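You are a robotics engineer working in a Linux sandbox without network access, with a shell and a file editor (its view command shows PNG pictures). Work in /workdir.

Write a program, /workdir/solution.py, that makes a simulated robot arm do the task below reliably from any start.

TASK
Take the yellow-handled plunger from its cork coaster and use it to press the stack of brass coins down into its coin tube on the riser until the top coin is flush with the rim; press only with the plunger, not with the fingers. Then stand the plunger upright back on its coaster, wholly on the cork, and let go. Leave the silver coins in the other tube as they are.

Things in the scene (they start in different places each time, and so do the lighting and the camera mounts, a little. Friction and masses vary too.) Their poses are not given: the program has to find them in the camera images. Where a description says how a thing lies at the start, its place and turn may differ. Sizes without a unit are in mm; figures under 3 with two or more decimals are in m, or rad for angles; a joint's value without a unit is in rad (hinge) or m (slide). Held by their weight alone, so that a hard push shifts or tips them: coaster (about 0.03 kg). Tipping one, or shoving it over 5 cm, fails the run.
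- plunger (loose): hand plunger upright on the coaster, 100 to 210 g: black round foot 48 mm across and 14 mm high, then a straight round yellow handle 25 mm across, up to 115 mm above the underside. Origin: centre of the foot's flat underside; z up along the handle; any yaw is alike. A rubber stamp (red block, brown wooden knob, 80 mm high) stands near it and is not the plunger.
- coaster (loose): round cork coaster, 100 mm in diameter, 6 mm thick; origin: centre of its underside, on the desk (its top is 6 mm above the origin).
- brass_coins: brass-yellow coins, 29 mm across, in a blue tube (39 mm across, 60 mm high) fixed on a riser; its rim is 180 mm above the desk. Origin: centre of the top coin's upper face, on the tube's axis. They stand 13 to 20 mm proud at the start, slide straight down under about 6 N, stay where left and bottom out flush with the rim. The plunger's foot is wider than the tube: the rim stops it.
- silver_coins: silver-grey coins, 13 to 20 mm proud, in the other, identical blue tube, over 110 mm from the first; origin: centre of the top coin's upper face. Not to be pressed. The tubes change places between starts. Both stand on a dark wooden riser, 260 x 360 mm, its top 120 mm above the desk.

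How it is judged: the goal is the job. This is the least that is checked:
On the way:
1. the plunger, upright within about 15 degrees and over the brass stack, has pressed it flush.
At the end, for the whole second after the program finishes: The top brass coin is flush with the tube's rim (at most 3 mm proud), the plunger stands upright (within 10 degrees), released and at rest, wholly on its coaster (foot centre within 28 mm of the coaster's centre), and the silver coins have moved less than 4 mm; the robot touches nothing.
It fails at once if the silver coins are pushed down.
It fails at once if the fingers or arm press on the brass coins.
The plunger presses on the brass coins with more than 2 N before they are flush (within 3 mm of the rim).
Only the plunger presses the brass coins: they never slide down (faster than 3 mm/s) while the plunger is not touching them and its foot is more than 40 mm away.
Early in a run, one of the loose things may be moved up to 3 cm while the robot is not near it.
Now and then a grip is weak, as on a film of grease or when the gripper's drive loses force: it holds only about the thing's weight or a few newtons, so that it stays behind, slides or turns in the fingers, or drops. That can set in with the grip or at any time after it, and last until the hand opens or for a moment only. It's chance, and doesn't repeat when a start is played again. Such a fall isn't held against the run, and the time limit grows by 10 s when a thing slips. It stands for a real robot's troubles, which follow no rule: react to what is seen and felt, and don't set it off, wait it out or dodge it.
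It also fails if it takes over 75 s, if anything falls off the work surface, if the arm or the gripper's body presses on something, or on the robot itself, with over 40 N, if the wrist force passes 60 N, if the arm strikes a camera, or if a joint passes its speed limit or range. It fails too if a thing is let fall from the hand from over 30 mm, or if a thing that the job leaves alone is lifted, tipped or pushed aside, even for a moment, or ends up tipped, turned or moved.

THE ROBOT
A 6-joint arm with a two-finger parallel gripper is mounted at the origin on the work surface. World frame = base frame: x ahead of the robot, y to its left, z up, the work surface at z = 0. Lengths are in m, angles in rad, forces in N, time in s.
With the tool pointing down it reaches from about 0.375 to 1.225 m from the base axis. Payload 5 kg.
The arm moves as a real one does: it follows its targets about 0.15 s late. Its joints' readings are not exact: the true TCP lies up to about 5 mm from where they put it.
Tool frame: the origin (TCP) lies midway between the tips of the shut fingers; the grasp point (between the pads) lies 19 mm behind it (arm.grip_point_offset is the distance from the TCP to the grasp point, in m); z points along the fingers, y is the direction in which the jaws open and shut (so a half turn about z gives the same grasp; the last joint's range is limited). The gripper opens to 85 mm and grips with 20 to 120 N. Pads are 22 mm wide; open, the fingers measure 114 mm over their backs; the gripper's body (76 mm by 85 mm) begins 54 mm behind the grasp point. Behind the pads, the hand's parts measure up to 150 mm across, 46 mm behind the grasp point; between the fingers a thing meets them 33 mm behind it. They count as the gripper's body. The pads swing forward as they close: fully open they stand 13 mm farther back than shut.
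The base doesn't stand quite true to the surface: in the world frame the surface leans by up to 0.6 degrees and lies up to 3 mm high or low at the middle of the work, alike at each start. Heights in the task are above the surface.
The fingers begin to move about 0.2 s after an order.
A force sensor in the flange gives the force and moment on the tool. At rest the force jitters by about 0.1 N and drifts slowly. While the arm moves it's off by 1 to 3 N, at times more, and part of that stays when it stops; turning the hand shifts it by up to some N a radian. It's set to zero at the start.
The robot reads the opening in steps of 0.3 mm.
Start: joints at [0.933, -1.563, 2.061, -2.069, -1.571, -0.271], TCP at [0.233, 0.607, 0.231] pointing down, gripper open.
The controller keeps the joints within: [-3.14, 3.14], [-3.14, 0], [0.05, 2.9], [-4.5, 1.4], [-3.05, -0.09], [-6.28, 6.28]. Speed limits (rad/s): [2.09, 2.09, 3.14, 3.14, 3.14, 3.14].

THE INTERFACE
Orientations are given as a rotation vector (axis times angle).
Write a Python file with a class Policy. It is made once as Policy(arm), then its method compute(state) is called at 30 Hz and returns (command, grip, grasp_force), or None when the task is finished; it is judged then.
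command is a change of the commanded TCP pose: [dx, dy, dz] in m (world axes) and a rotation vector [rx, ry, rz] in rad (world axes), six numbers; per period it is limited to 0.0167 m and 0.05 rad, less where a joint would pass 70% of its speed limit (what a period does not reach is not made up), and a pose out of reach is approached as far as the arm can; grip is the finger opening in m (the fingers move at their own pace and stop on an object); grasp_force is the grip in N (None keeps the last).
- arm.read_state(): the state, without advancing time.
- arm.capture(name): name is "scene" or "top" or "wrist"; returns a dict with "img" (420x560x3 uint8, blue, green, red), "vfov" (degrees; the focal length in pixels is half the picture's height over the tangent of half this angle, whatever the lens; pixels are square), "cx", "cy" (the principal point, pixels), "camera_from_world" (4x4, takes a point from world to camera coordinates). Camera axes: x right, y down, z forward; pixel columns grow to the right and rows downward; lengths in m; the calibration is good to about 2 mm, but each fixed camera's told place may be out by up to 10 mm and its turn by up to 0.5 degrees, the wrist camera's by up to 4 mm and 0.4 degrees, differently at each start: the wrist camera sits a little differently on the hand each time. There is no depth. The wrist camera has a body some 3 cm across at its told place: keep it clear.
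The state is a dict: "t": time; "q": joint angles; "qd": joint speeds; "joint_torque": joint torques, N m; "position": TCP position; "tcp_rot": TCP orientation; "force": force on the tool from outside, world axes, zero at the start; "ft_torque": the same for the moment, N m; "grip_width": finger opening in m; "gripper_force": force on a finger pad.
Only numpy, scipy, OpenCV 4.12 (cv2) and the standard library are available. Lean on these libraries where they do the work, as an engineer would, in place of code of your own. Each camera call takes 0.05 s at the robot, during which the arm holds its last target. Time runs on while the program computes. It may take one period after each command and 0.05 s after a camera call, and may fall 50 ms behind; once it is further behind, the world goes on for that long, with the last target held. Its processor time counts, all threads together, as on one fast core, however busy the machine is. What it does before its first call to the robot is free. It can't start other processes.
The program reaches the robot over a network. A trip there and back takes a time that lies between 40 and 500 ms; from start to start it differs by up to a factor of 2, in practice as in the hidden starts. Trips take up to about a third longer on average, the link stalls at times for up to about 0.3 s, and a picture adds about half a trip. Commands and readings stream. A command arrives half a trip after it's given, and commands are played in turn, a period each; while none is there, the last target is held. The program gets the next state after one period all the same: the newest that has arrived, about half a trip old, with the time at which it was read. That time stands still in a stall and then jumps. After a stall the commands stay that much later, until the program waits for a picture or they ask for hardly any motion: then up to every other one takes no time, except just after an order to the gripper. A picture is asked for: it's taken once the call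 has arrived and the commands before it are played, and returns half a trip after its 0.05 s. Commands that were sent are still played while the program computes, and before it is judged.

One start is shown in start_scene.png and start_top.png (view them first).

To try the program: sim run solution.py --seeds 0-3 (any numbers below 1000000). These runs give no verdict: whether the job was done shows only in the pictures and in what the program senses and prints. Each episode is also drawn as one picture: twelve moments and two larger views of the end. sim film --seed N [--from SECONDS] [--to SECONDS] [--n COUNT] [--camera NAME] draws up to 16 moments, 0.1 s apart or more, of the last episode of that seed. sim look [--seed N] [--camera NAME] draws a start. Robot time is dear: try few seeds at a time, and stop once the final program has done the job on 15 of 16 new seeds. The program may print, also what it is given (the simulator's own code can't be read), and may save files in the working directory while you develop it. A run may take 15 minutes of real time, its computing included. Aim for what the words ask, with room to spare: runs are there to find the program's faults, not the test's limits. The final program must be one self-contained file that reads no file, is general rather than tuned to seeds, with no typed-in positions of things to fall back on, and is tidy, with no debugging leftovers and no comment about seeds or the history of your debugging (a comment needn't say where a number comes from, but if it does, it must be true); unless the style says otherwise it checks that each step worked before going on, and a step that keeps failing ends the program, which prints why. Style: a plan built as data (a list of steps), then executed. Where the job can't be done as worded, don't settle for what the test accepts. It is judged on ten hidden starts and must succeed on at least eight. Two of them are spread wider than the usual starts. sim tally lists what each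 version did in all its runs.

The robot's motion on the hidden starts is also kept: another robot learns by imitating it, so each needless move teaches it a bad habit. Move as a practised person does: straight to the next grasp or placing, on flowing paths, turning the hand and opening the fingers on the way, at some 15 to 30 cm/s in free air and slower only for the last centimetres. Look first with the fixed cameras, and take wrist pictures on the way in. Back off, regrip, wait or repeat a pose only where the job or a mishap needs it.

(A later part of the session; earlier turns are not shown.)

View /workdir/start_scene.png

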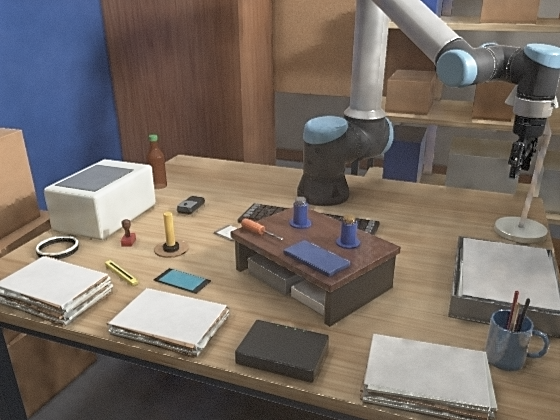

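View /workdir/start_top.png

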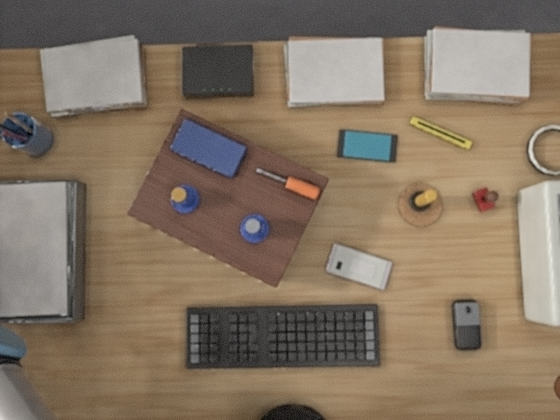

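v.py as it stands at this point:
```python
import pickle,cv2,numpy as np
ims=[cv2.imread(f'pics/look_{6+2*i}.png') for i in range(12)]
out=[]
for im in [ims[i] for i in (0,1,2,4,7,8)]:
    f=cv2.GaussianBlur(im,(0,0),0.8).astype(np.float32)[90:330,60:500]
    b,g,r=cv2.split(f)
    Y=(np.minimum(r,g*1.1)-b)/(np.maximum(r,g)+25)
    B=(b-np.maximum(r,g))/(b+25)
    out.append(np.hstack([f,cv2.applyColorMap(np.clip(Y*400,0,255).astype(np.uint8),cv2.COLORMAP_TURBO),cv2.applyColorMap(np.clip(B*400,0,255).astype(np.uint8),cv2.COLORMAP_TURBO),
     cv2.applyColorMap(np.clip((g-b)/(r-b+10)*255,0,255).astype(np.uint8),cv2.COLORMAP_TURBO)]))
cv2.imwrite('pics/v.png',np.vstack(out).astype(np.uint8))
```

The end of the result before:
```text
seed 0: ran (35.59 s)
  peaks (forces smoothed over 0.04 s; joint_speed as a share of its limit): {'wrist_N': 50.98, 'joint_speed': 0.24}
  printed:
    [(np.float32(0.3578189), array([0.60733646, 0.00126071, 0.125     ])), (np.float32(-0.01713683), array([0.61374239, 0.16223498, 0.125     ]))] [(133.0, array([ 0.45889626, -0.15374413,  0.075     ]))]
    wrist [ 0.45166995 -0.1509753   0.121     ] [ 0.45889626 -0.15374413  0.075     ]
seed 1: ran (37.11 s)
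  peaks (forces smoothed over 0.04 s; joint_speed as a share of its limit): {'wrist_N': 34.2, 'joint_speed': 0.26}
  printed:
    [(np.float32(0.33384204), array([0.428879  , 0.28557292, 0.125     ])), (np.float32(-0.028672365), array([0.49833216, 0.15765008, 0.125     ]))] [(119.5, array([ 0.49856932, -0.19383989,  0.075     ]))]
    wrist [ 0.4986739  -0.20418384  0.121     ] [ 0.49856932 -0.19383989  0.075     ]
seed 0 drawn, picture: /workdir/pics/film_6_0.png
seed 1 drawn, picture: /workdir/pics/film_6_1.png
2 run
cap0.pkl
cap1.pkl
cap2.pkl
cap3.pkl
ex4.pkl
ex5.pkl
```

```bash
cd /workdir; cat > v.py <<'E'
import pickle,cv2,numpy as np
for k in (4,5):
    log,pics=pickle.load(open(f'data/ex{k}.pkl','rb'))
    im=[c['img'] for n,c,s in pics[2:]]
    while len(im)%4: im.append(im[0]*0)
    cv2.imwrite(f'pics/v{k}.png',np.vstack([np.hstack(im[i:i+4]) for i in range(0,len(im),4)]))
    for i,(tag,st,p) in enumerate(log):
        if tag in('press','hold','close','place','open') and i%4==0 or i%12==0: print(k,tag,'%.2f'%st['t'],np.round(p*1e3,1),np.round((st['position']-p)*1e3,1),np.round(st['force'],1),np.round(st['ft_torque'],2),'%.1f %.1f'%(st['grip_width']*1e3,st['gripper_force']))
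E
python3 v.py > o.txt; grep ^4 o.txt; grep -E '^5 (press|hold)' o.txt | tail -25; python3 -c "import matplotlib"
```

View /workdir/pics/v4.png

```text
4  0.00 [233.2 606.6 231.3] [-0.1  0.1 -0. ] [0. 0. 0.] [-0. -0.  0.] 85.3 0.0
4  0.94 [243.3 589.5 232.4] [-9.3 15.8 -0.9] [-0.4 -0.3 -0.1] [0.04 0.02 0.  ] 78.8 0.0
4  1.33 [268.3 547.  235. ] [-22.7  38.6  -2.3] [-1.1  0.8 -0.2] [ 0.04  0.03 -0.  ] 60.0 0.0
4  1.72 [304.8 485.  238.7] [-34.3  58.4  -3.6] [-0.   1.5 -0.2] [ 0.03  0.03 -0.  ] 60.0 0.0
4  2.12 [349.5 409.1 243.4] [-41.8  71.6  -4.2] [-1.2  0.4  0.6] [ 0.03  0.03 -0.01] 60.0 0.0
4  2.53 [399.  325.  248.5] [-44.2  75.9  -4.5] [-2.8  0.3  0.3] [0.02 0.04 0.01] 60.0 0.0
4  2.93 [449.9 238.6 253.7] [-45.3  78.1  -4.7] [-0.7  1.   0.1] [0.02 0.03 0.  ] 60.0 0.0
4  3.34 [498.8 155.6 258.8] [-42.5  73.2  -4.4] [-1.1 -0.5 -0.5] [0.   0.05 0.  ] 60.0 0.0
4  3.73 [542.4  81.6 263.3] [-38.8  66.8  -4. ] [-1.5  0.3 -0.1] [0.   0.05 0.01] 60.0 0.0
4  4.13 [577.2  22.4 266.9] [-31.   53.2  -3.2] [-1.4 -1.7 -0.1] [-0.02  0.05  0.  ] 60.0 0.0
4  4.53 [600.  -16.2 269.2] [-20.1  34.5  -2. ] [-1.5  0.8 -0.7] [-0.02  0.05  0.  ] 60.0 0.0
4  4.93 [607.  -29.1 270. ] [-5.9 11.1 -0.6] [-1.4  0.8  0. ] [-0.03  0.05  0.  ] 60.0 0.0
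4  5.65 [558.8 -69.6 266.7] [43.2 36.3  3. ] [-1.5  1.   0.4] [ 0.09 -0.04  0.  ] 60.0 0.0
4  6.05 [ 484.6 -132.1  261.7] [61.5 51.2  4.4] [-1.5  0.3  0.3] [ 0.02  0.04 -0.  ] 60.0 0.0
4  6.45 [ 458.9 -153.7  251.7] [18.2 14.9  9.7] [-2.4  0.1 -0.3] [-0.07  0.15  0.  ] 60.0 0.0
4  6.83 [ 458.9 -153.7  171. ] [ 0.8 -0.1 70.1] [-1.7 -0.3  1.7] [-0.01  0.07 -0.  ] 60.0 0.0
4 desc 7.55 [ 458.8 -153.7  169. ] [ 0.1 -0.   1. ] [-1.7 -0.   0.3] [-0.01  0.06  0.01] 60.0 0.0
4 desc 7.94 [ 456.1 -152.7  135.1] [ 2.6 -1.  31.3] [-1.9  0.3  0.9] [-0.01  0.06  0.  ] 60.0 0.0
4 desc 8.34 [ 452.5 -151.3   90.4] [ 3.4 -1.4 39.7] [-2.2 -0.4  1.3] [-0.01  0.07  0.01] 60.0 0.0
4 desc 8.75 [ 451.7 -151.    80. ] [ 0.6 -0.2  7.8] [-1.4  0.3 -0.3] [0.   0.07 0.  ] 60.0 0.0
4 close 9.18 [ 451.7 -151.    80. ] [-0.   0.   0.1] [-2.2 -0.1  0.3] [-0.01  0.08  0.  ] 60.0 0.0
4 close 9.32 [ 451.7 -151.    80. ] [-0.  0.  0.] [-2.  -0.1  0.1] [-0.01  0.07  0.01] 60.0 0.0
4 close 9.45 [ 451.7 -151.    80. ] [0. 0. 0.] [-2.  -0.1  0.1] [-0.01  0.09  0.01] 60.0 0.0
4 close 9.57 [ 451.7 -151.    80. ] [ 0. -0.  0.] [-2.  -0.1  0.1] [-0.02  0.08  0.01] 46.7 0.0
4 close 9.72 [ 451.7 -151.    80. ] [0. 0. 0.] [0.3 0.4 1.5] [ 0.07 -0.6   0.  ] 25.6 1.0
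4 close 9.84 [ 451.7 -151.    80. ] [ 0.1 -0.1  0.2] [-2.3  0.   3.2] [0.1  0.16 0.  ] 23.8 58.6
4 close 9.97 [ 451.7 -151.    80. ] [ 0.1 -0.1  0.2] [-2.6  0.1  2.7] [0.1  0.15 0.01] 23.8 58.6
4 close 10.12 [ 451.7 -151.    80. ] [ 0.1 -0.1  0.1] [-2.1  0.1  3.1] [0.1  0.15 0.01] 23.8 58.6
4 close 10.22 [ 451.7 -151.    80. ] [ 0.1 -0.1  0.1] [-2.4  0.4  3.1] [0.1  0.15 0.01] 23.8 58.6
4 close 10.38 [ 451.7 -151.    80. ] [ 0.1 -0.1  0.2] [-2.6  0.2  3. ] [0.1  0.15 0.01] 23.8 58.6
4 close 10.49 [ 451.7 -151.    80. ] [ 0.1 -0.1  0.1] [-2.5  0.   2.8] [0.1  0.15 0.01] 23.8 58.6
4 lift 10.94 [ 451.7 -151.    81.6] [ 0.1 -0.1 -1.4] [-2.3  0.1  3.1] [0.1  0.15 0.01] 23.8 58.6
4 lift 11.33 [ 451.7 -151.   142.1] [ -0.3   0.2 -54.1] [-2.5 -0.1 -3. ] [-0.    0.07 -0.  ] 23.8 58.7
4 lift 11.73 [ 451.7 -151.   240.2] [  0.3  -0.3 -82.8] [-0.8 -0.9 -1.7] [-0.02  0.05  0.  ] 23.8 58.7
4 lift 12.12 [ 451.7 -151.   306.5] [  0.4  -0.3 -58.2] [-1.4 -0.2 -1.4] [-0.    0.05  0.  ] 23.8 58.7
4 carry 12.83 [ 481.7 -133.2  310. ] [-29.8 -17.5  -0.2] [-2.3 -0.1 -1.7] [-0.04  0.13  0.01] 23.8 58.7
4 carry 13.22 [564.8 -83.9 310. ] [-72.8 -43.5   0.1] [-2.9 -0.8 -1.6] [-0.05  0.15  0.01] 23.8 58.7
4 carry 13.62 [607.3 -58.3 309.7] [-34.6 -21.3   0.4] [-2.3  0.1 -2.5] [ 0.03 -0.02  0.01] 23.8 58.7
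4 carry 14.90 [607.3 -38.  294.9] [  0.  -16.2  11.6] [-2.3 -0.9 -1.4] [-0.08  0.07  0.01] 23.8 58.7
4 carry 15.59 [607.3   1.3 290. ] [ -0.  -31.1   3.7] [-1.7 -1.5 -1.3] [-0.15  0.05  0.01] 23.8 58.7
4 carry 15.97 [607.3   1.3 290. ] [-0.1 -0.9 -0. ] [-2.   0.7 -1.7] [0.04 0.06 0.01] 23.8 58.7
4 press 16.40 [607.3   1.3 289.7] [-0.1  0.   0.2] [-2.1 -0.1 -1.7] [-0.01  0.07  0.01] 23.8 58.7
4 press 16.55 [607.3   1.3 289. ] [-0.1  0.1  0.8] [-2.1  0.3 -1.5] [-0.01  0.06  0.01] 23.8 58.7
4 press 16.68 [607.3   1.3 288.3] [-0.1  0.   1.4] [-2.2  0.2 -1.8] [-0.    0.07  0.  ] 23.8 58.7
4 press 16.82 [607.3   1.3 287.7] [-0.1  0.1  1.5] [-1.8  0.  -1.5] [-0.    0.06  0.  ] 23.8 58.7
4 press 16.94 [607.3   1.3 287. ] [-0.1  0.1  1.7] [-2.1 -0.1 -1.7] [-0.    0.06  0.01] 23.8 58.7
4 press 17.09 [607.3   1.3 286.3] [-0.1  0.1  1.6] [-1.8 -0.1 -1.1] [-0.    0.06  0.  ] 23.8 58.7
4 press 17.22 [607.3   1.3 285.7] [-0.1  0.   1.6] [-1.8 -0.  -1.6] [-0.01  0.06  0.  ] 23.8 58.7
4 press 17.34 [607.3   1.3 285. ] [-0.1  0.   1.7] [-1.7 -0.1 -1.6] [-0.01  0.06  0.01] 23.8 58.7
4 press 17.48 [607.3   1.3 284.3] [-0.1  0.   1.7] [-1.9  0.2 -1.7] [-0.02  0.06  0.01] 23.8 58.7
4 press 17.62 [607.3   1.3 283.7] [-0.1  0.1  1.6] [-1.9 -0.2 -1.9] [-0.02  0.06  0.01] 23.8 58.7
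4 press 17.75 [607.3   1.3 283. ] [-0.1  0.   1.6] [-2.1 -0.  -1.8] [-0.    0.07 -0.  ] 23.8 58.7
4 press 17.88 [607.3   1.3 282.3] [-0.1  0.   1.6] [-2.1  0.2 -1.7] [-0.    0.07  0.  ] 23.8 58.7
4 press 18.02 [607.3   1.3 281.7] [-0.1  0.1  1.6] [-1.7  0.1 -1.2] [-0.    0.06  0.  ] 23.8 58.7
4 press 18.15 [607.3   1.3 281. ] [-0.1  0.   1.6] [-1.7  0.  -1.4] [0.   0.06 0.  ] 23.8 58.7
4 press 18.27 [607.3   1.3 280.3] [-0.1  0.   1.7] [-1.9  0.2 -1.7] [-0.01  0.06  0.01] 23.8 58.7
4 press 18.43 [607.3   1.3 279.7] [-0.1  0.   1.6] [-1.9  0.  -1.1] [-0.01  0.06  0.01] 23.8 58.7
4 press 18.56 [607.3   1.3 279. ] [-0.1  0.1  1.6] [-2.2 -0.1 -1.1] [-0.01  0.06  0.  ] 23.8 58.7
4 press 18.68 [607.3   1.3 278.3] [-0.1  0.1  1.6] [-2.1  0.2 -1.3] [-0.    0.07  0.  ] 23.8 58.7
4 press 18.81 [607.3   1.3 277.7] [-0.1  0.   1.6] [-1.7  0.3 -1.2] [-0.    0.07  0.  ] 23.8 58.7
4 press 18.93 [607.3   1.3 277. ] [-0.1  0.1  1.7] [-1.7 -0.  -1.7] [-0.01  0.06  0.01] 23.8 58.7
4 press 19.08 [607.3   1.3 276.3] [-0.1  0.   1.6] [-1.9 -0.1 -1.5] [-0.    0.06  0.  ] 23.8 58.7
4 press 19.22 [607.3   1.3 275.7] [-0.1  0.1  1.6] [-2.1  0.4  0.9] [0.01 0.15 0.01] 23.8 58.7
4 press 19.35 [607.3   1.3 275. ] [ 0.1 -0.   2. ] [-2.9  0.2  2.9] [ 0.05  0.41 -0.  ] 23.8 59.0
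4 press 19.47 [607.3   1.3 274.3] [ 0.1 -0.   2.1] [-3.1  0.2  3.1] [ 0.06  0.41 -0.  ] 23.8 59.0
4 press 19.61 [607.3   1.3 273.7] [ 0.1 -0.   2. ] [-2.5  0.6  3. ] [0.07 0.38 0.01] 23.8 59.0
4 press 19.75 [607.3   1.3 273. ] [ 0.1 -0.   2. ] [-2.8  0.3  3.2] [0.08 0.37 0.  ] 23.8 59.0
4 press 19.89 [607.3   1.3 272.3] [ 0.1 -0.   2. ] [-2.7  0.4  3.4] [0.09 0.34 0.  ] 23.8 59.0
4 press 20.01 [607.3   1.3 271.7] [ 0.1 -0.   2. ] [-2.8  0.5  3.1] [ 0.09  0.33 -0.  ] 23.8 59.0
4 press 20.15 [607.3   1.3 271. ] [ 0.1 -0.   2. ] [-2.2  0.2  3.5] [ 0.1   0.31 -0.  ] 23.8 59.0
4 press 20.27 [607.3   1.3 270.3] [ 0.1 -0.   2.1] [-2.5  0.2  3.2] [0.09 0.3  0.  ] 23.8 59.0
4 press 20.42 [607.3   1.3 269.7] [ 0.1 -0.   2. ] [-2.4  0.3  3.4] [0.1  0.27 0.  ] 23.8 59.0
4 press 20.54 [607.3   1.3 269. ] [ 0.1 -0.   2.1] [-2.2  0.3  3.5] [0.1  0.24 0.01] 23.8 59.0
4 press 20.69 [607.3   1.3 268.3] [0.1 0.  2. ] [-1.8  0.4  3.4] [0.11 0.22 0.01] 23.8 59.0
4 press 20.82 [607.3   1.3 267.7] [0.1 0.  2. ] [-2.1  0.5  3.3] [0.12 0.21 0.  ] 23.8 59.0
4 press 20.95 [607.3   1.3 267. ] [0.2 0.  2.1] [-2.2  0.6  3.3] [0.12 0.19 0.  ] 23.8 59.0
4 press 21.09 [607.3   1.3 266.3] [ 0.1 -0.   2. ] [-1.9  0.4  3.3] [0.12 0.18 0.01] 23.8 59.0
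4 press 21.21 [607.3   1.3 265.7] [0.2 0.  2.1] [-2.3  0.4  3.3] [0.13 0.17 0.  ] 23.8 59.0
4 press 21.35 [607.3   1.3 265. ] [ 0.2 -0.   2.1] [-2.2  0.4  3.3] [0.15 0.14 0.  ] 23.8 59.0
4 press 21.48 [607.3   1.3 264.3] [0.2 0.  2.1] [-2.2  0.8  3.5] [0.16 0.12 0.  ] 23.8 59.0
4 press 21.62 [607.3   1.3 263.7] [0.2 0.  2. ] [-2.   0.7  3.2] [0.15 0.1  0.01] 23.8 59.0
4 press 21.75 [607.3   1.3 263. ] [ 0.2 -0.   2.1] [-2.   1.3  3. ] [ 0.16  0.09 -0.  ] 23.8 59.0
4 press 21.89 [607.3   1.3 262.3] [ 0.2 -0.   2. ] [-2.   0.7  3. ] [0.16 0.07 0.  ] 23.8 59.0
4 press 21.99 [607.3   1.3 261.7] [0.2 0.  2.2] [-1.7  0.6  3.4] [0.17 0.06 0.  ] 23.8 59.0
4 press 22.14 [607.3   1.3 261. ] [0.2 0.  2.1] [-1.5  0.8  3.4] [ 0.17  0.03 -0.  ] 23.8 59.0
4 press 22.15 [607.3   1.3 260.3] [ 0.2 -0.   2.7] [-2.1  0.9  3.1] [0.17 0.03 0.01] 23.8 59.0
4 press 22.40 [607.3   1.3 259.7] [ 0.2 -0.   2.3] [-1.7  0.9  3.2] [ 0.19 -0.04  0.  ] 23.8 59.1
4 press 22.53 [607.3   1.3 259. ] [ 0.2 -0.   2.8] [-1.6  0.9  3.2] [0.19 0.   0.  ] 23.8 59.0
4 press 22.69 [607.3   1.3 258.3] [ 0.2 -0.   2.8] [-1.7  0.7  3.3] [ 0.19 -0.02  0.  ] 23.8 59.1
4 press 22.82 [607.3   1.3 257.7] [0.2 0.  2.9] [-1.4  1.4  2.9] [ 0.2  -0.04 -0.  ] 23.8 59.1
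4 press 22.95 [607.3   1.3 257. ] [0.2 0.  2.9] [-1.6  0.9  3.2] [ 0.2  -0.06  0.01] 23.8 59.1
4 press 23.08 [607.3   1.3 256.3] [ 0.2 -0.   2.9] [-1.6  0.7  3.2] [ 0.2  -0.08  0.  ] 23.8 59.1
4 press 23.22 [607.3   1.3 255.7] [0.2 0.  2.9] [-1.6  0.9  3.2] [ 0.21 -0.09  0.  ] 23.8 59.1
4 press 23.34 [607.3   1.3 255. ] [0.2 0.  3. ] [-1.3  0.8  3.1] [ 0.21 -0.1   0.01] 23.8 59.1
4 press 23.48 [607.3   1.3 254.3] [0.2 0.  2.9] [-1.2  0.8  3.2] [ 0.22 -0.12  0.  ] 23.8 59.1
4 press 23.62 [607.3   1.3 253.7] [ 0.5 -0.1  3.4] [-5.6  1.3 14.6] [0.44 1.4  0.  ] 23.8 60.0
4 hold 23.75 [607.3   1.3 253.7] [ 0.7 -0.2  3.3] [-8.   1.8 21.4] [ 0.51  2.02 -0.01] 23.8 60.7
4 hold 23.89 [607.3   1.3 253.7] [ 1.  -0.2  3.2] [-9.5  2.  29. ] [ 0.63  2.72 -0.  ] 23.8 61.5
4 hold 24.02 [607.3   1.3 253.7] [ 1.3 -0.3  3.1] [-11.6   2.6  35.7] [ 0.72  3.33 -0.  ] 23.8 62.2
4 hold 24.06 [607.3   1.3 253.7] [ 1.4 -0.4  3.1] [-11.7   2.4  37.3] [ 0.75  3.47 -0.  ] 23.8 62.4
4 up 24.93 [607.3   1.3 256.4] [ 1.6 -0.4  0.3] [-12.5   2.6  39.8] [ 0.79  3.74 -0.  ] 23.8 62.7
4 up 25.33 [607.3  -2.4 291.5] [ -0.2   3.8 -27.8] [-2.4 -0.  -2.5] [0.   0.05 0.  ] 23.8 58.8
4 up 26.05 [605.7 -49.8 310. ] [ 1.7  3.6 -1.1] [-2.  -0.3 -1.2] [-0.08  0.06 -0.  ] 23.8 58.8
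4 up 26.45 [547.1 -88.3 310. ] [52.5 34.6 -0.2] [-0.6  0.5 -1.8] [ 0.09 -0.09  0.  ] 23.8 58.8
4 up 26.83 [ 469.7 -139.1  310. ] [68.5 44.5  0.1] [-3.2  0.4 -2.1] [0.01 0.04 0.  ] 23.8 58.8
4 up 27.24 [ 451.7 -151.   296.5] [21.3 13.9 13.5] [-1.7  0.6 -1.7] [0.02 0.07 0.  ] 23.8 58.8
4 up 27.62 [ 451.7 -151.   204.7] [  1.2   0.7 102.6] [-2.   0.4 -0.2] [-0.02  0.12  0.  ] 23.8 58.8
4 up 28.03 [ 451.7 -151.   148.8] [ 0.4 -0.3 85.2] [-1.3  0.5 -0.4] [-0.    0.08  0.01] 23.8 58.8
4 up 29.15 [ 451.7 -151.    90. ] [ 0.3 -0.2 46.8] [-1.1 -0.5 -0.1] [-0.01  0.07  0.  ] 23.8 58.8
4 up 29.56 [ 451.7 -151.    90. ] [-0.2  0.2  0.9] [-2.2  0.4 -2. ] [0.   0.07 0.  ] 23.8 58.8
4 place 29.99 [ 451.7 -151.    89.7] [-0.1  0.1  0.2] [-1.9  0.4 -1.6] [0.   0.07 0.01] 23.8 58.8
4 place 30.12 [ 451.7 -151.    89. ] [-0.1  0.1  0.9] [-1.9  0.6 -1.5] [0.01 0.08 0.01] 23.8 58.8
4 place 30.15 [ 451.7 -151.    88.3] [-0.1  0.1  1.6] [-2.1  0.  -1.4] [0.   0.06 0.  ] 23.8 58.8
4 place 30.39 [ 451.7 -151.    87.7] [-0.1  0.1  1.7] [-1.8  0.1 -1.6] [0.   0.06 0.01] 23.8 58.8
4 place 30.52 [ 451.7 -151.    87. ] [-0.1  0.1  2.2] [-1.8  0.1 -1.4] [-0.    0.06  0.01] 23.8 58.8
4 place 30.66 [ 451.7 -151.    86.3] [-0.1  0.1  2.4] [-1.5 -0.1 -1.2] [-0.    0.07  0.  ] 23.8 58.8
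4 place 30.78 [ 451.7 -151.    85.7] [-0.1  0.1  2.4] [-1.7  0.6 -1.1] [-0.    0.06  0.01] 23.8 58.8
4 place 30.93 [ 451.7 -151.    85. ] [-0.1  0.1  2.3] [-1.8  0.1 -1.2] [ 0.    0.07 -0.  ] 23.8 58.8
4 place 31.03 [ 451.7 -151.    84.3] [-0.1  0.1  2.5] [-2.1 -0.  -1.3] [-0.01  0.07  0.01] 23.8 58.8
4 place 31.20 [ 451.7 -151.    83.7] [-0.1  0.1  2.3] [-1.7  0.2 -1.2] [-0.01  0.07  0.01] 23.8 58.8
4 place 31.32 [ 451.7 -151.    83. ] [-0.1  0.1  2.4] [-1.7  0.1 -1.5] [-0.    0.06  0.  ] 23.8 58.8
4 place 31.45 [ 451.7 -151.    82.3] [-0.1  0.1  2.4] [-1.7 -0.  -1.2] [-0.01  0.07  0.  ] 23.8 58.8
4 place 31.60 [ 451.7 -151.    81.7] [-0.1  0.1  2.3] [-1.8 -0.1 -1.4] [-0.    0.07  0.  ] 23.8 58.8
4 place 31.73 [ 451.7 -151.    81. ] [-0.1  0.1  2.4] [-1.5  0.3 -1. ] [ 0.    0.06 -0.  ] 23.8 58.8
4 place 31.82 [ 451.7 -151.    80.3] [-0.1  0.1  2.6] [-1.5  0.1 -1.1] [-0.    0.07  0.01] 23.8 58.8
4 place 31.82 [ 451.7 -151.    79.7] [-0.1  0.1  3.2] [-1.5  0.1 -1.1] [-0.    0.07  0.01] 23.8 58.8
4 place 32.13 [ 451.7 -151.    79. ] [-0.1  0.1  2.3] [-1.8  0.2 -1.2] [0.   0.07 0.01] 23.8 58.8
4 place 32.26 [ 451.7 -151.    78.3] [-0.1  0.1  2.4] [-1.7  0.2 -1.4] [0.   0.07 0.  ] 23.8 58.8
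4 open 32.40 [ 451.7 -151.    77.8] [-0.   0.   2.3] [-5.   1.8  8.5] [0.4  1.08 0.  ] 23.8 59.5
4 open 32.52 [ 451.7 -151.    77.8] [ 0.4 -0.3  2.2] [-7.4  3.7 20.7] [ 1.06  1.93 -0.  ] 23.8 60.7
4 open 32.65 [ 451.7 -151.    77.8] [ 0.8 -0.7  2. ] [-10.8   5.3  34. ] [ 1.72  3.03 -0.01] 23.8 62.0
4 open 32.80 [ 451.7 -151.    77.8] [ 1.2 -1.1  1.9] [-14.2   7.8  47.1] [ 2.4   4.13 -0.01] 23.8 63.4
4 open 32.92 [ 451.7 -151.    77.8] [ 1.4 -1.2  1.8] [-0.3 -0.2  4.6] [ 0.01 -0.25  0.  ] 25.0 1.2
4 open 33.06 [ 451.7 -151.    77.8] [ 0.1 -0.   0.1] [-2.2  0.2  0.3] [0.   0.08 0.01] 44.4 0.0
4 open 33.18 [ 451.7 -151.    77.8] [-0.  0.  0.] [-1.8  0.4  0.6] [0.   0.07 0.01] 59.7 0.0
4 open 33.33 [ 451.7 -151.    77.8] [-0.  0.  0.] [-1.7  0.2  0.4] [-0.    0.07  0.  ] 60.0 0.0
4 open 33.45 [ 451.7 -151.    86.3] [-0.   0.  -8.5] [-2.   0.4  0.5] [-0.    0.07  0.  ] 60.0 0.0
4 open 33.58 [ 451.7 -151.   115.3] [ -0.    0.  -37.5] [-2.   0.3  0.6] [-0.    0.06  0.  ] 60.0 0.0
4 open 33.73 [ 451.7 -151.   148.6] [ -0.2   0.2 -66.4] [-2.5  0.5 -1.5] [ 0.01  0.08 -0.01] 60.0 0.0
4 open 33.86 [ 451.7 -151.   169. ] [ -0.1   0.1 -69.2] [-1.  -0.3 -1. ] [-0.    0.08  0.01] 60.0 0.0
5 press 21.66 [428.9 285.6 267.2] [0.1 0.  1.8] [-0.1  1.2  3.3] [-0.01  0.41 -0.03] 23.8 58.7
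5 press 21.77 [428.9 285.6 266.5] [0.1 0.  1.9] [0.1 1.  3.2] [ 0.01  0.38 -0.02] 23.8 58.7
5 press 21.92 [428.9 285.6 265.8] [0.1 0.  1.9] [-0.2  1.2  3.5] [ 0.01  0.37 -0.02] 23.8 58.7
5 press 22.05 [428.9 285.6 265.2] [0.1 0.  1.9] [0.2 0.8 3.1] [ 0.01  0.35 -0.02] 23.8 58.7
5 press 22.18 [428.9 285.6 264.5] [0.1 0.1 1.9] [0.  1.4 3.4] [ 0.02  0.33 -0.02] 23.8 58.7
5 press 22.29 [428.9 285.6 263.8] [0.1 0.  2. ] [0.3 1.1 3.4] [ 0.02  0.32 -0.03] 23.8 58.7
5 press 22.45 [428.9 285.6 263.2] [0.1 0.1 1.9] [0.2 1.1 3.1] [ 0.03  0.3  -0.02] 23.8 58.7
5 press 22.58 [428.9 285.6 262.5] [0.1 0.  1.9] [0.3 1.2 3.5] [ 0.04  0.29 -0.02] 23.8 58.7
5 press 22.72 [428.9 285.6 261.8] [0.1 0.1 1.9] [0.1 1.3 3.3] [ 0.05  0.26 -0.02] 23.8 58.7
5 press 22.86 [428.9 285.6 261.2] [0.1 0.  1.9] [0.5 1.6 3.7] [ 0.06  0.24 -0.02] 23.8 58.7
5 press 22.98 [428.9 285.6 260.5] [0.1 0.1 1.9] [0.5 1.3 3.2] [ 0.06  0.23 -0.02] 23.8 58.7
5 press 23.12 [428.9 285.6 259.8] [0.1 0.1 1.9] [0.5 1.5 3.4] [ 0.06  0.21 -0.02] 23.8 58.7
5 press 23.26 [428.9 285.6 259.2] [0.1 0.1 1.9] [0.8 1.5 3.2] [ 0.07  0.19 -0.02] 23.8 58.7
5 press 23.39 [428.9 285.6 258.5] [0.1 0.  1.9] [0.5 1.3 3.4] [ 0.07  0.18 -0.01] 23.8 58.7
5 press 23.52 [428.9 285.6 257.8] [0.1 0.  1.9] [0.9 1.4 3.3] [ 0.08  0.16 -0.01] 23.8 58.7
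5 press 23.65 [428.9 285.6 257.2] [0.2 0.  1.9] [0.3 1.4 3.3] [ 0.09  0.14 -0.01] 23.8 58.7
5 press 23.77 [428.9 285.6 256.5] [0.1 0.1 2. ] [0.8 1.5 3.4] [ 0.09  0.13 -0.02] 23.8 58.7
5 press 23.93 [428.9 285.6 255.8] [0.2 0.1 1.9] [0.8 1.4 3.2] [ 0.1   0.11 -0.02] 23.8 58.7
5 press 24.05 [428.9 285.6 255.2] [0.2 0.1 2. ] [0.7 1.5 3.1] [ 0.1   0.09 -0.02] 23.8 58.7
5 press 24.18 [428.9 285.6 254.5] [0.2 0.1 2.1] [-0.7  1.8  8.4] [ 0.14  0.65 -0.03] 23.8 59.0
5 hold 24.32 [428.9 285.6 254.2] [0.5 0.2 2.3] [-4.   0.9 16.9] [-0.06  1.89 -0.05] 23.8 59.4
5 hold 24.45 [428.9 285.6 254.2] [0.7 0.3 2.1] [-9.2 -0.2 27.7] [-0.52  3.59 -0.06] 23.8 60.1
5 hold 24.59 [428.9 285.6 254.2] [1.  0.3 2.1] [-9.  -0.6 30.6] [-0.61  3.66 -0.05] 23.8 60.5
5 hold 24.71 [428.9 285.6 254.2] [1.  0.4 2. ] [-9.5 -0.6 31.4] [-0.65  3.76 -0.06] 23.8 60.5
5 hold 24.86 [428.9 285.6 254.2] [1.  0.4 2. ] [-9.5 -0.7 32.2] [-0.67  3.82 -0.06] 23.8 60.5
Traceback (most recent call last):
  File "<string>", line 1, in <module>
    import matplotlib
ModuleNotFoundError: No module named 'matplotlib'
```

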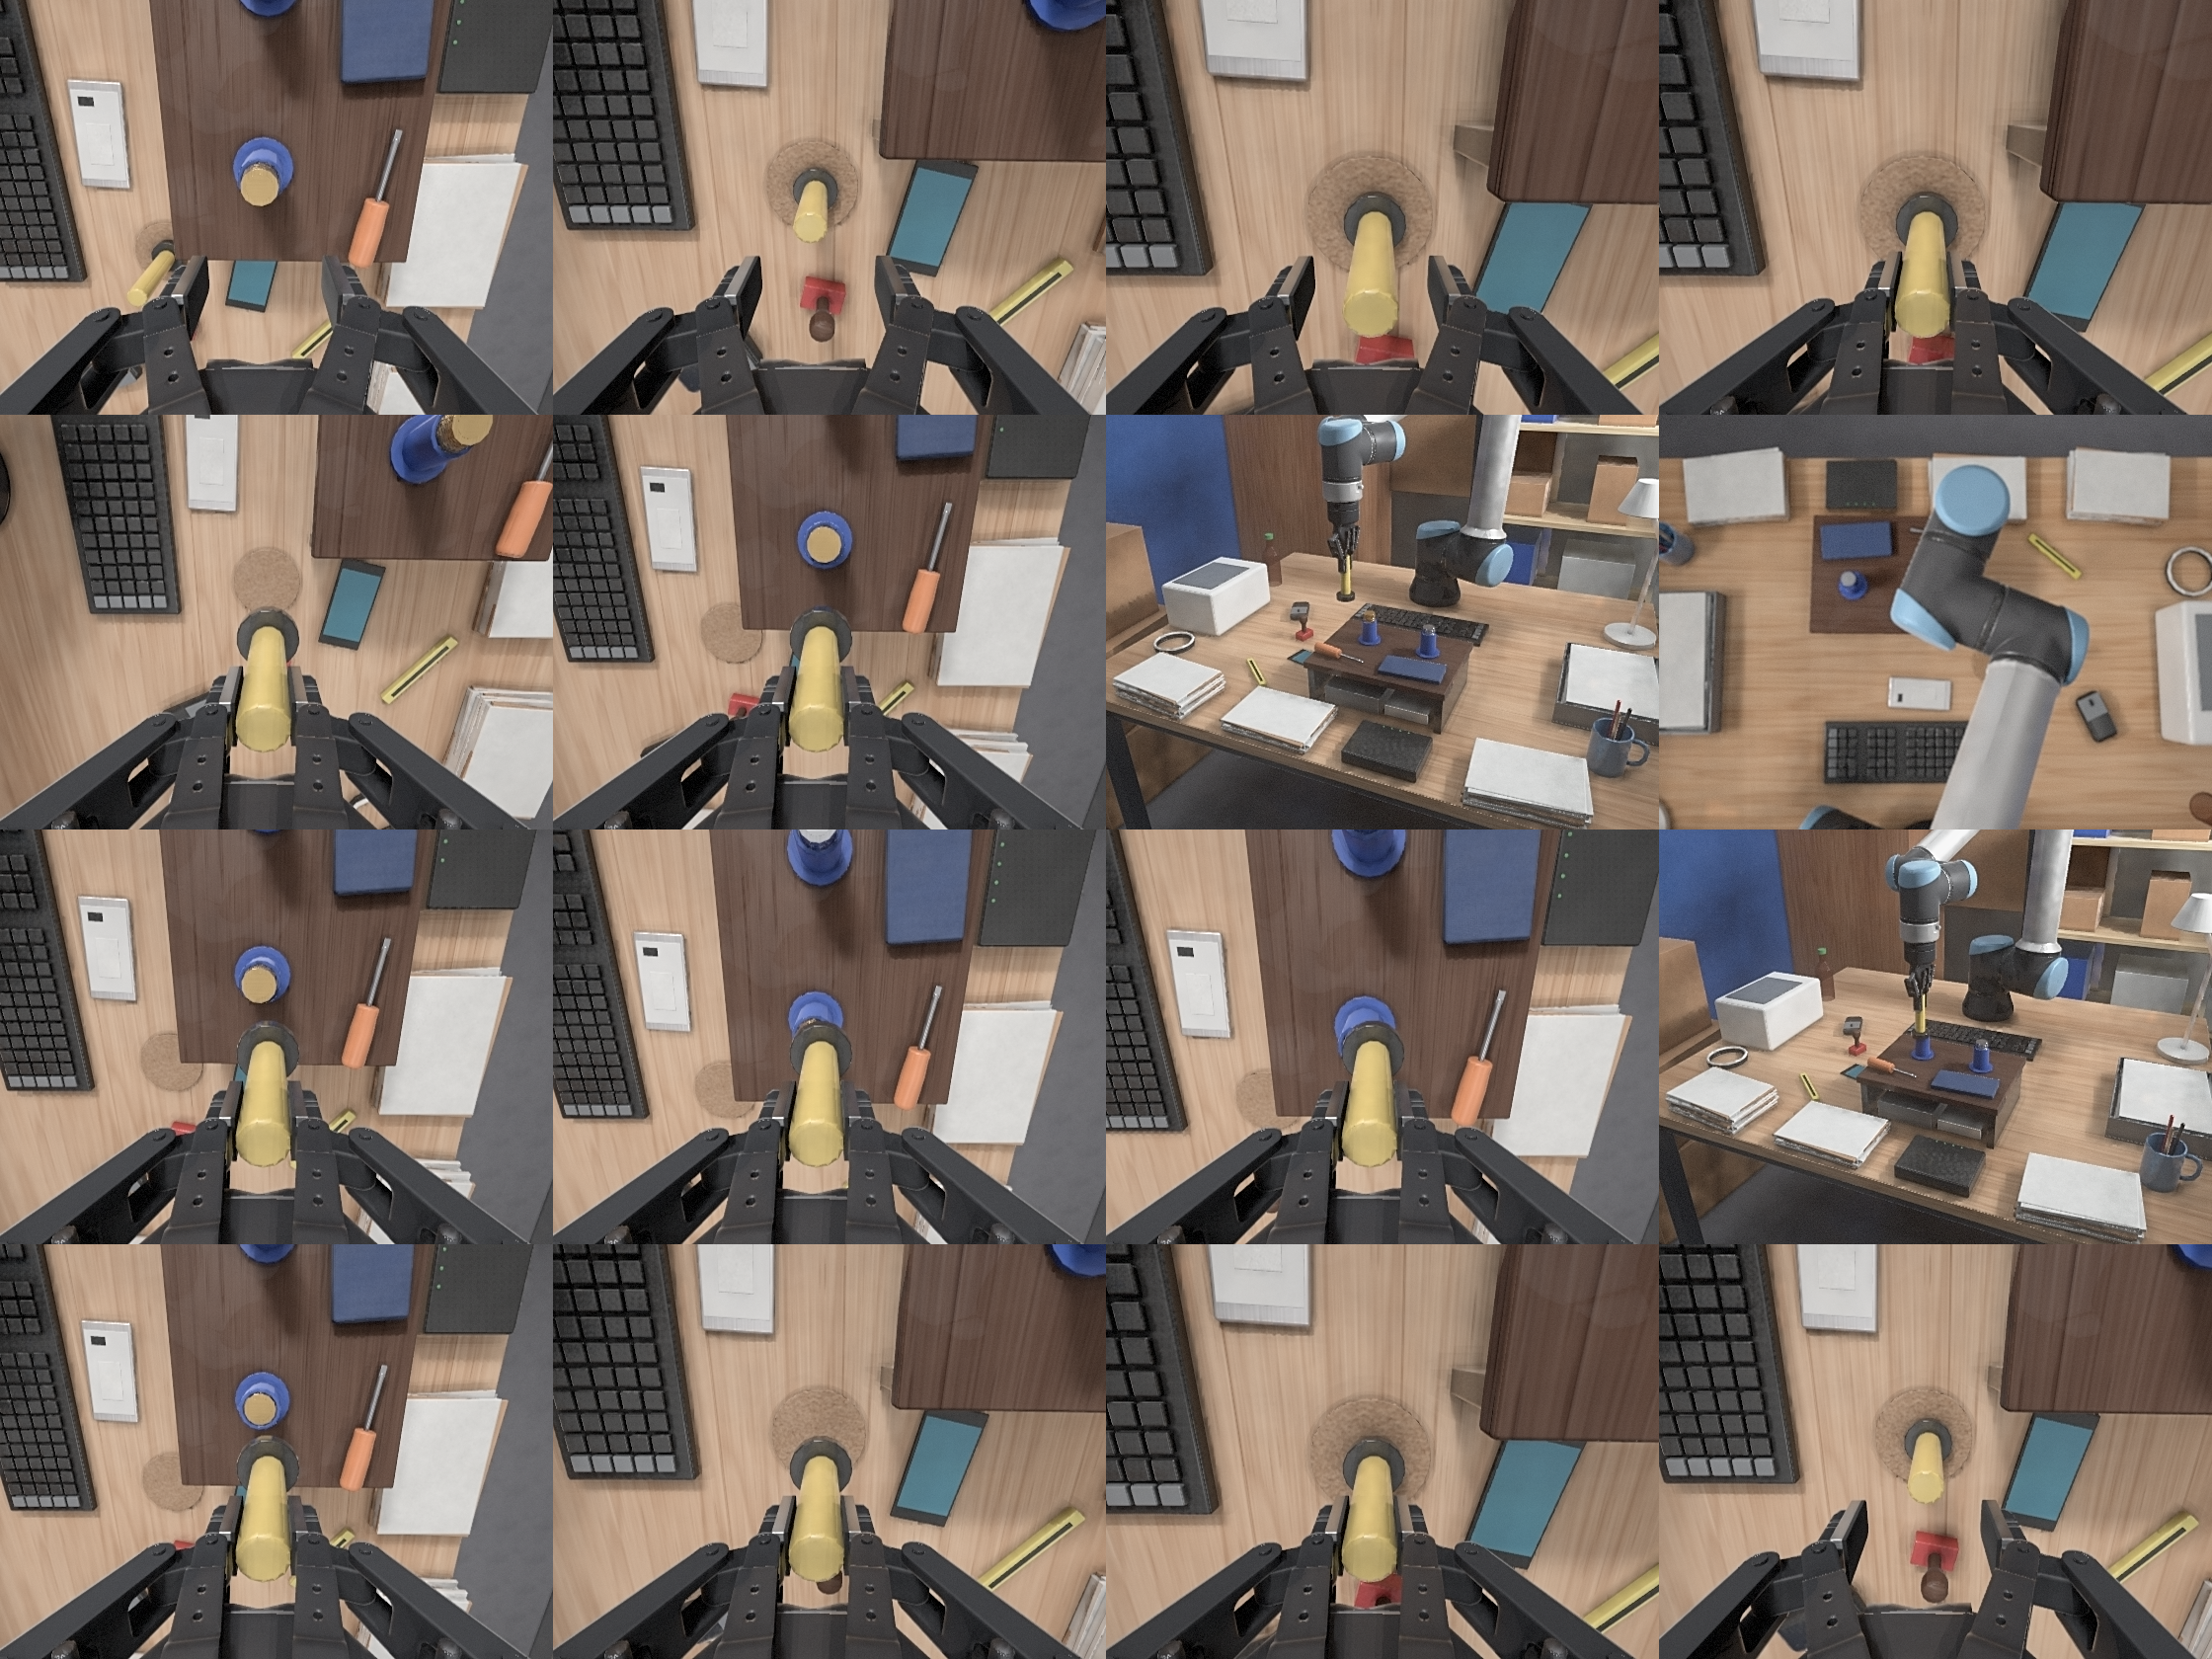

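```bash
cd /workdir; cat > v.py <<'E'
import pickle,cv2,numpy as np
from scipy.spatial.transform import Rotation as R
from scipy.optimize import least_squares
out=[]
for k in (4,5):
    log,pics=pickle.load(open(f'data/ex{k}.pkl','rb'))
    for i in (3,5,7):
        im=pics[i][1]['img'][90:360,170:370]
        b,g,r=cv2.split(im.astype(np.float32))
        Y=np.minimum(r,g*1.1)-b; Y2=2*g-r-b
        cm=lambda a:cv2.applyColorMap(np.clip(a,0,255).astype(np.uint8),cv2.COLORMAP_TURBO)
        out.append(np.vstack([im,cm(Y*2),cm(Y2*2+80)]))
cv2.imwrite('pics/v.png',cv2.resize(np.hstack(out),None,fx=1.7,fy=1.7,interpolation=cv2.INTER_CUBIC))
def fk(q,P):
    d=[P[0],0,0,P[3],P[4],P[5]];a=[0,P[1],P[2],0,0,0];al=[np.pi/2,0,0,np.pi/2,-np.pi/2,0]
    T=np.diag([-1.,-1,1,1])
    for i in range(6):
        c,s,ca,sa=np.cos(q[i]),np.sin(q[i]),np.cos(al[i]),np.sin(al[i])
        T=T@np.array([[c,-s*ca,s*sa,a[i]*c],[s,c*ca,-c*sa,a[i]*s],[0,sa,ca,d[i]],[0,0,0,1]])
    return T
S=[l[1] for l in log[::20]]
P0=[.1807,-.6127,-.57155,.17415,.11985,.11655+.16]
print(fk(S[0]['q'],P0),S[0]['position'],R.from_rotvec(S[0]['tcp_rot']).as_matrix())
r=least_squares(lambda P:np.r_[np.concatenate([fk(s['q'],P)[:3,3]-s['position'] for s in S]),(P[0]-.1807)],P0);print(r.x,np.abs(r.fun).max())
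E
python3 v.py
```

View /workdir/pics/v.png

```text
[[ 9.33478661e-01 -3.58632941e-01  6.00776203e-05  2.33195903e-01]
 [-3.58632946e-01 -9.33478657e-01  8.55555520e-05  6.07136091e-01]
 [ 2.53981371e-05 -1.01410096e-04 -9.99999995e-01  2.43876919e-01]
 [ 0.00000000e+00  0.00000000e+00  0.00000000e+00  1.00000000e+00]] [0.23312015 0.60678202 0.2313396 ] [[ 3.58632941e-01  9.33478661e-01  6.00776203e-05]
 [ 9.33478657e-01 -3.58632946e-01  8.55555520e-05]
 [ 1.01410096e-04  2.53981371e-05 -9.99999995e-01]]
[ 0.18070001 -0.61299996 -0.57100003  0.174       0.11999997  0.28964995] 8.64355799989891e-07
```

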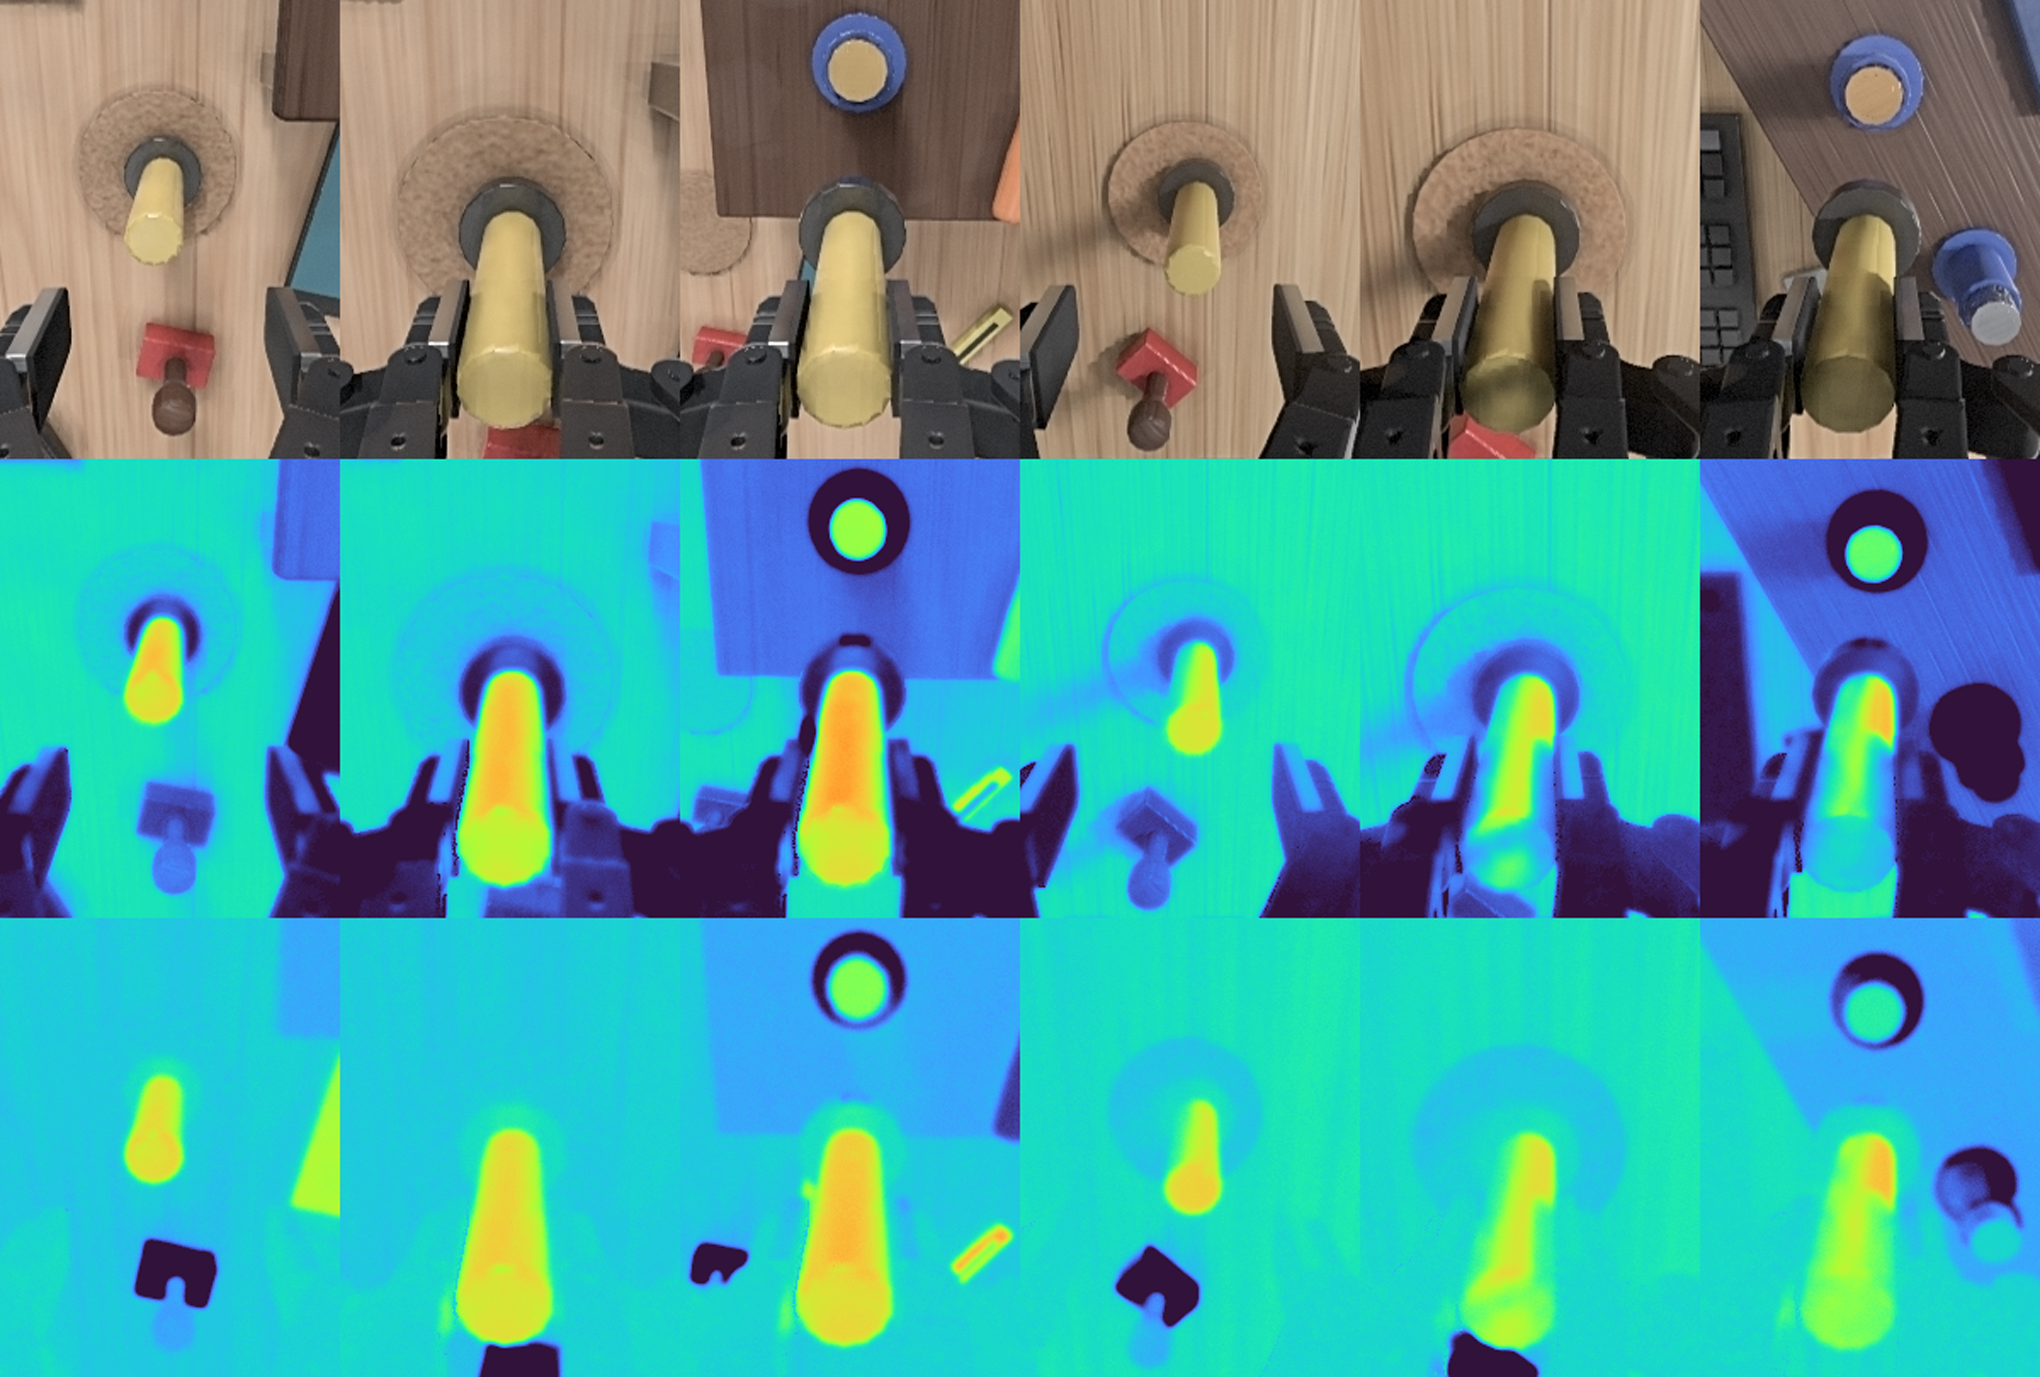

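```bash
cd /workdir; cat > v.py <<'E'
import pickle,cv2,numpy as np
def F(im):
    b,g,r=cv2.split(cv2.GaussianBlur(im,(0,0),0.8).astype(np.float32))
    y=np.minimum(2*g-r-b,r-b)/(g+20)
    wood=(r>g)&(g>b)&(g>90)&(r-b>0.2*r)
    return y-np.median(y[wood]),np.median(y[wood])
cm=lambda a:cv2.applyColorMap(np.clip(a*500+50,0,255).astype(np.uint8),cv2.COLORMAP_TURBO)
out=[];o2=[]
for k in (4,5):
    log,pics=pickle.load(open(f'data/ex{k}.pkl','rb'))
    for i in (3,5,7,11,16):
        im=pics[i][1]['img'];y,m=F(im);print(m);im=im.copy()
        cv2.drawContours(im,cv2.findContours((y>0.15).astype(np.uint8),0,1)[0],-1,(255,0,255),1)
        out.append(np.vstack([im[90:360,170:370],cm(y)[90:360,170:370]]))
for i in range(10):
    im=cv2.imread(f'pics/look_{6+2*i}.png');y,m=F(im);print(m)
    cv2.drawContours(im,cv2.findContours((y>0.15).astype(np.uint8),0,1)[0],-1,(255,0,255),1)
    o2.append(np.vstack([im[100:300,280:480],cm(y)[100:300,280:480]]))
cv2.imwrite('pics/v.png',np.vstack([np.hstack(out),np.hstack(o2)]))
E
python3 v.py
```

View /workdir/pics/v.png

```text
-0.02688172
-0.026455026
-0.027322404
-0.027027028
-0.026631206
0.006802721
0.00591716
0.0055555557
0.0
0.006024096
0.0125
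0.0064935065
0.006756757
0.026845638
0.025477707
0.030864198
0.042944785
0.013793103
0.070512824
0.0
```

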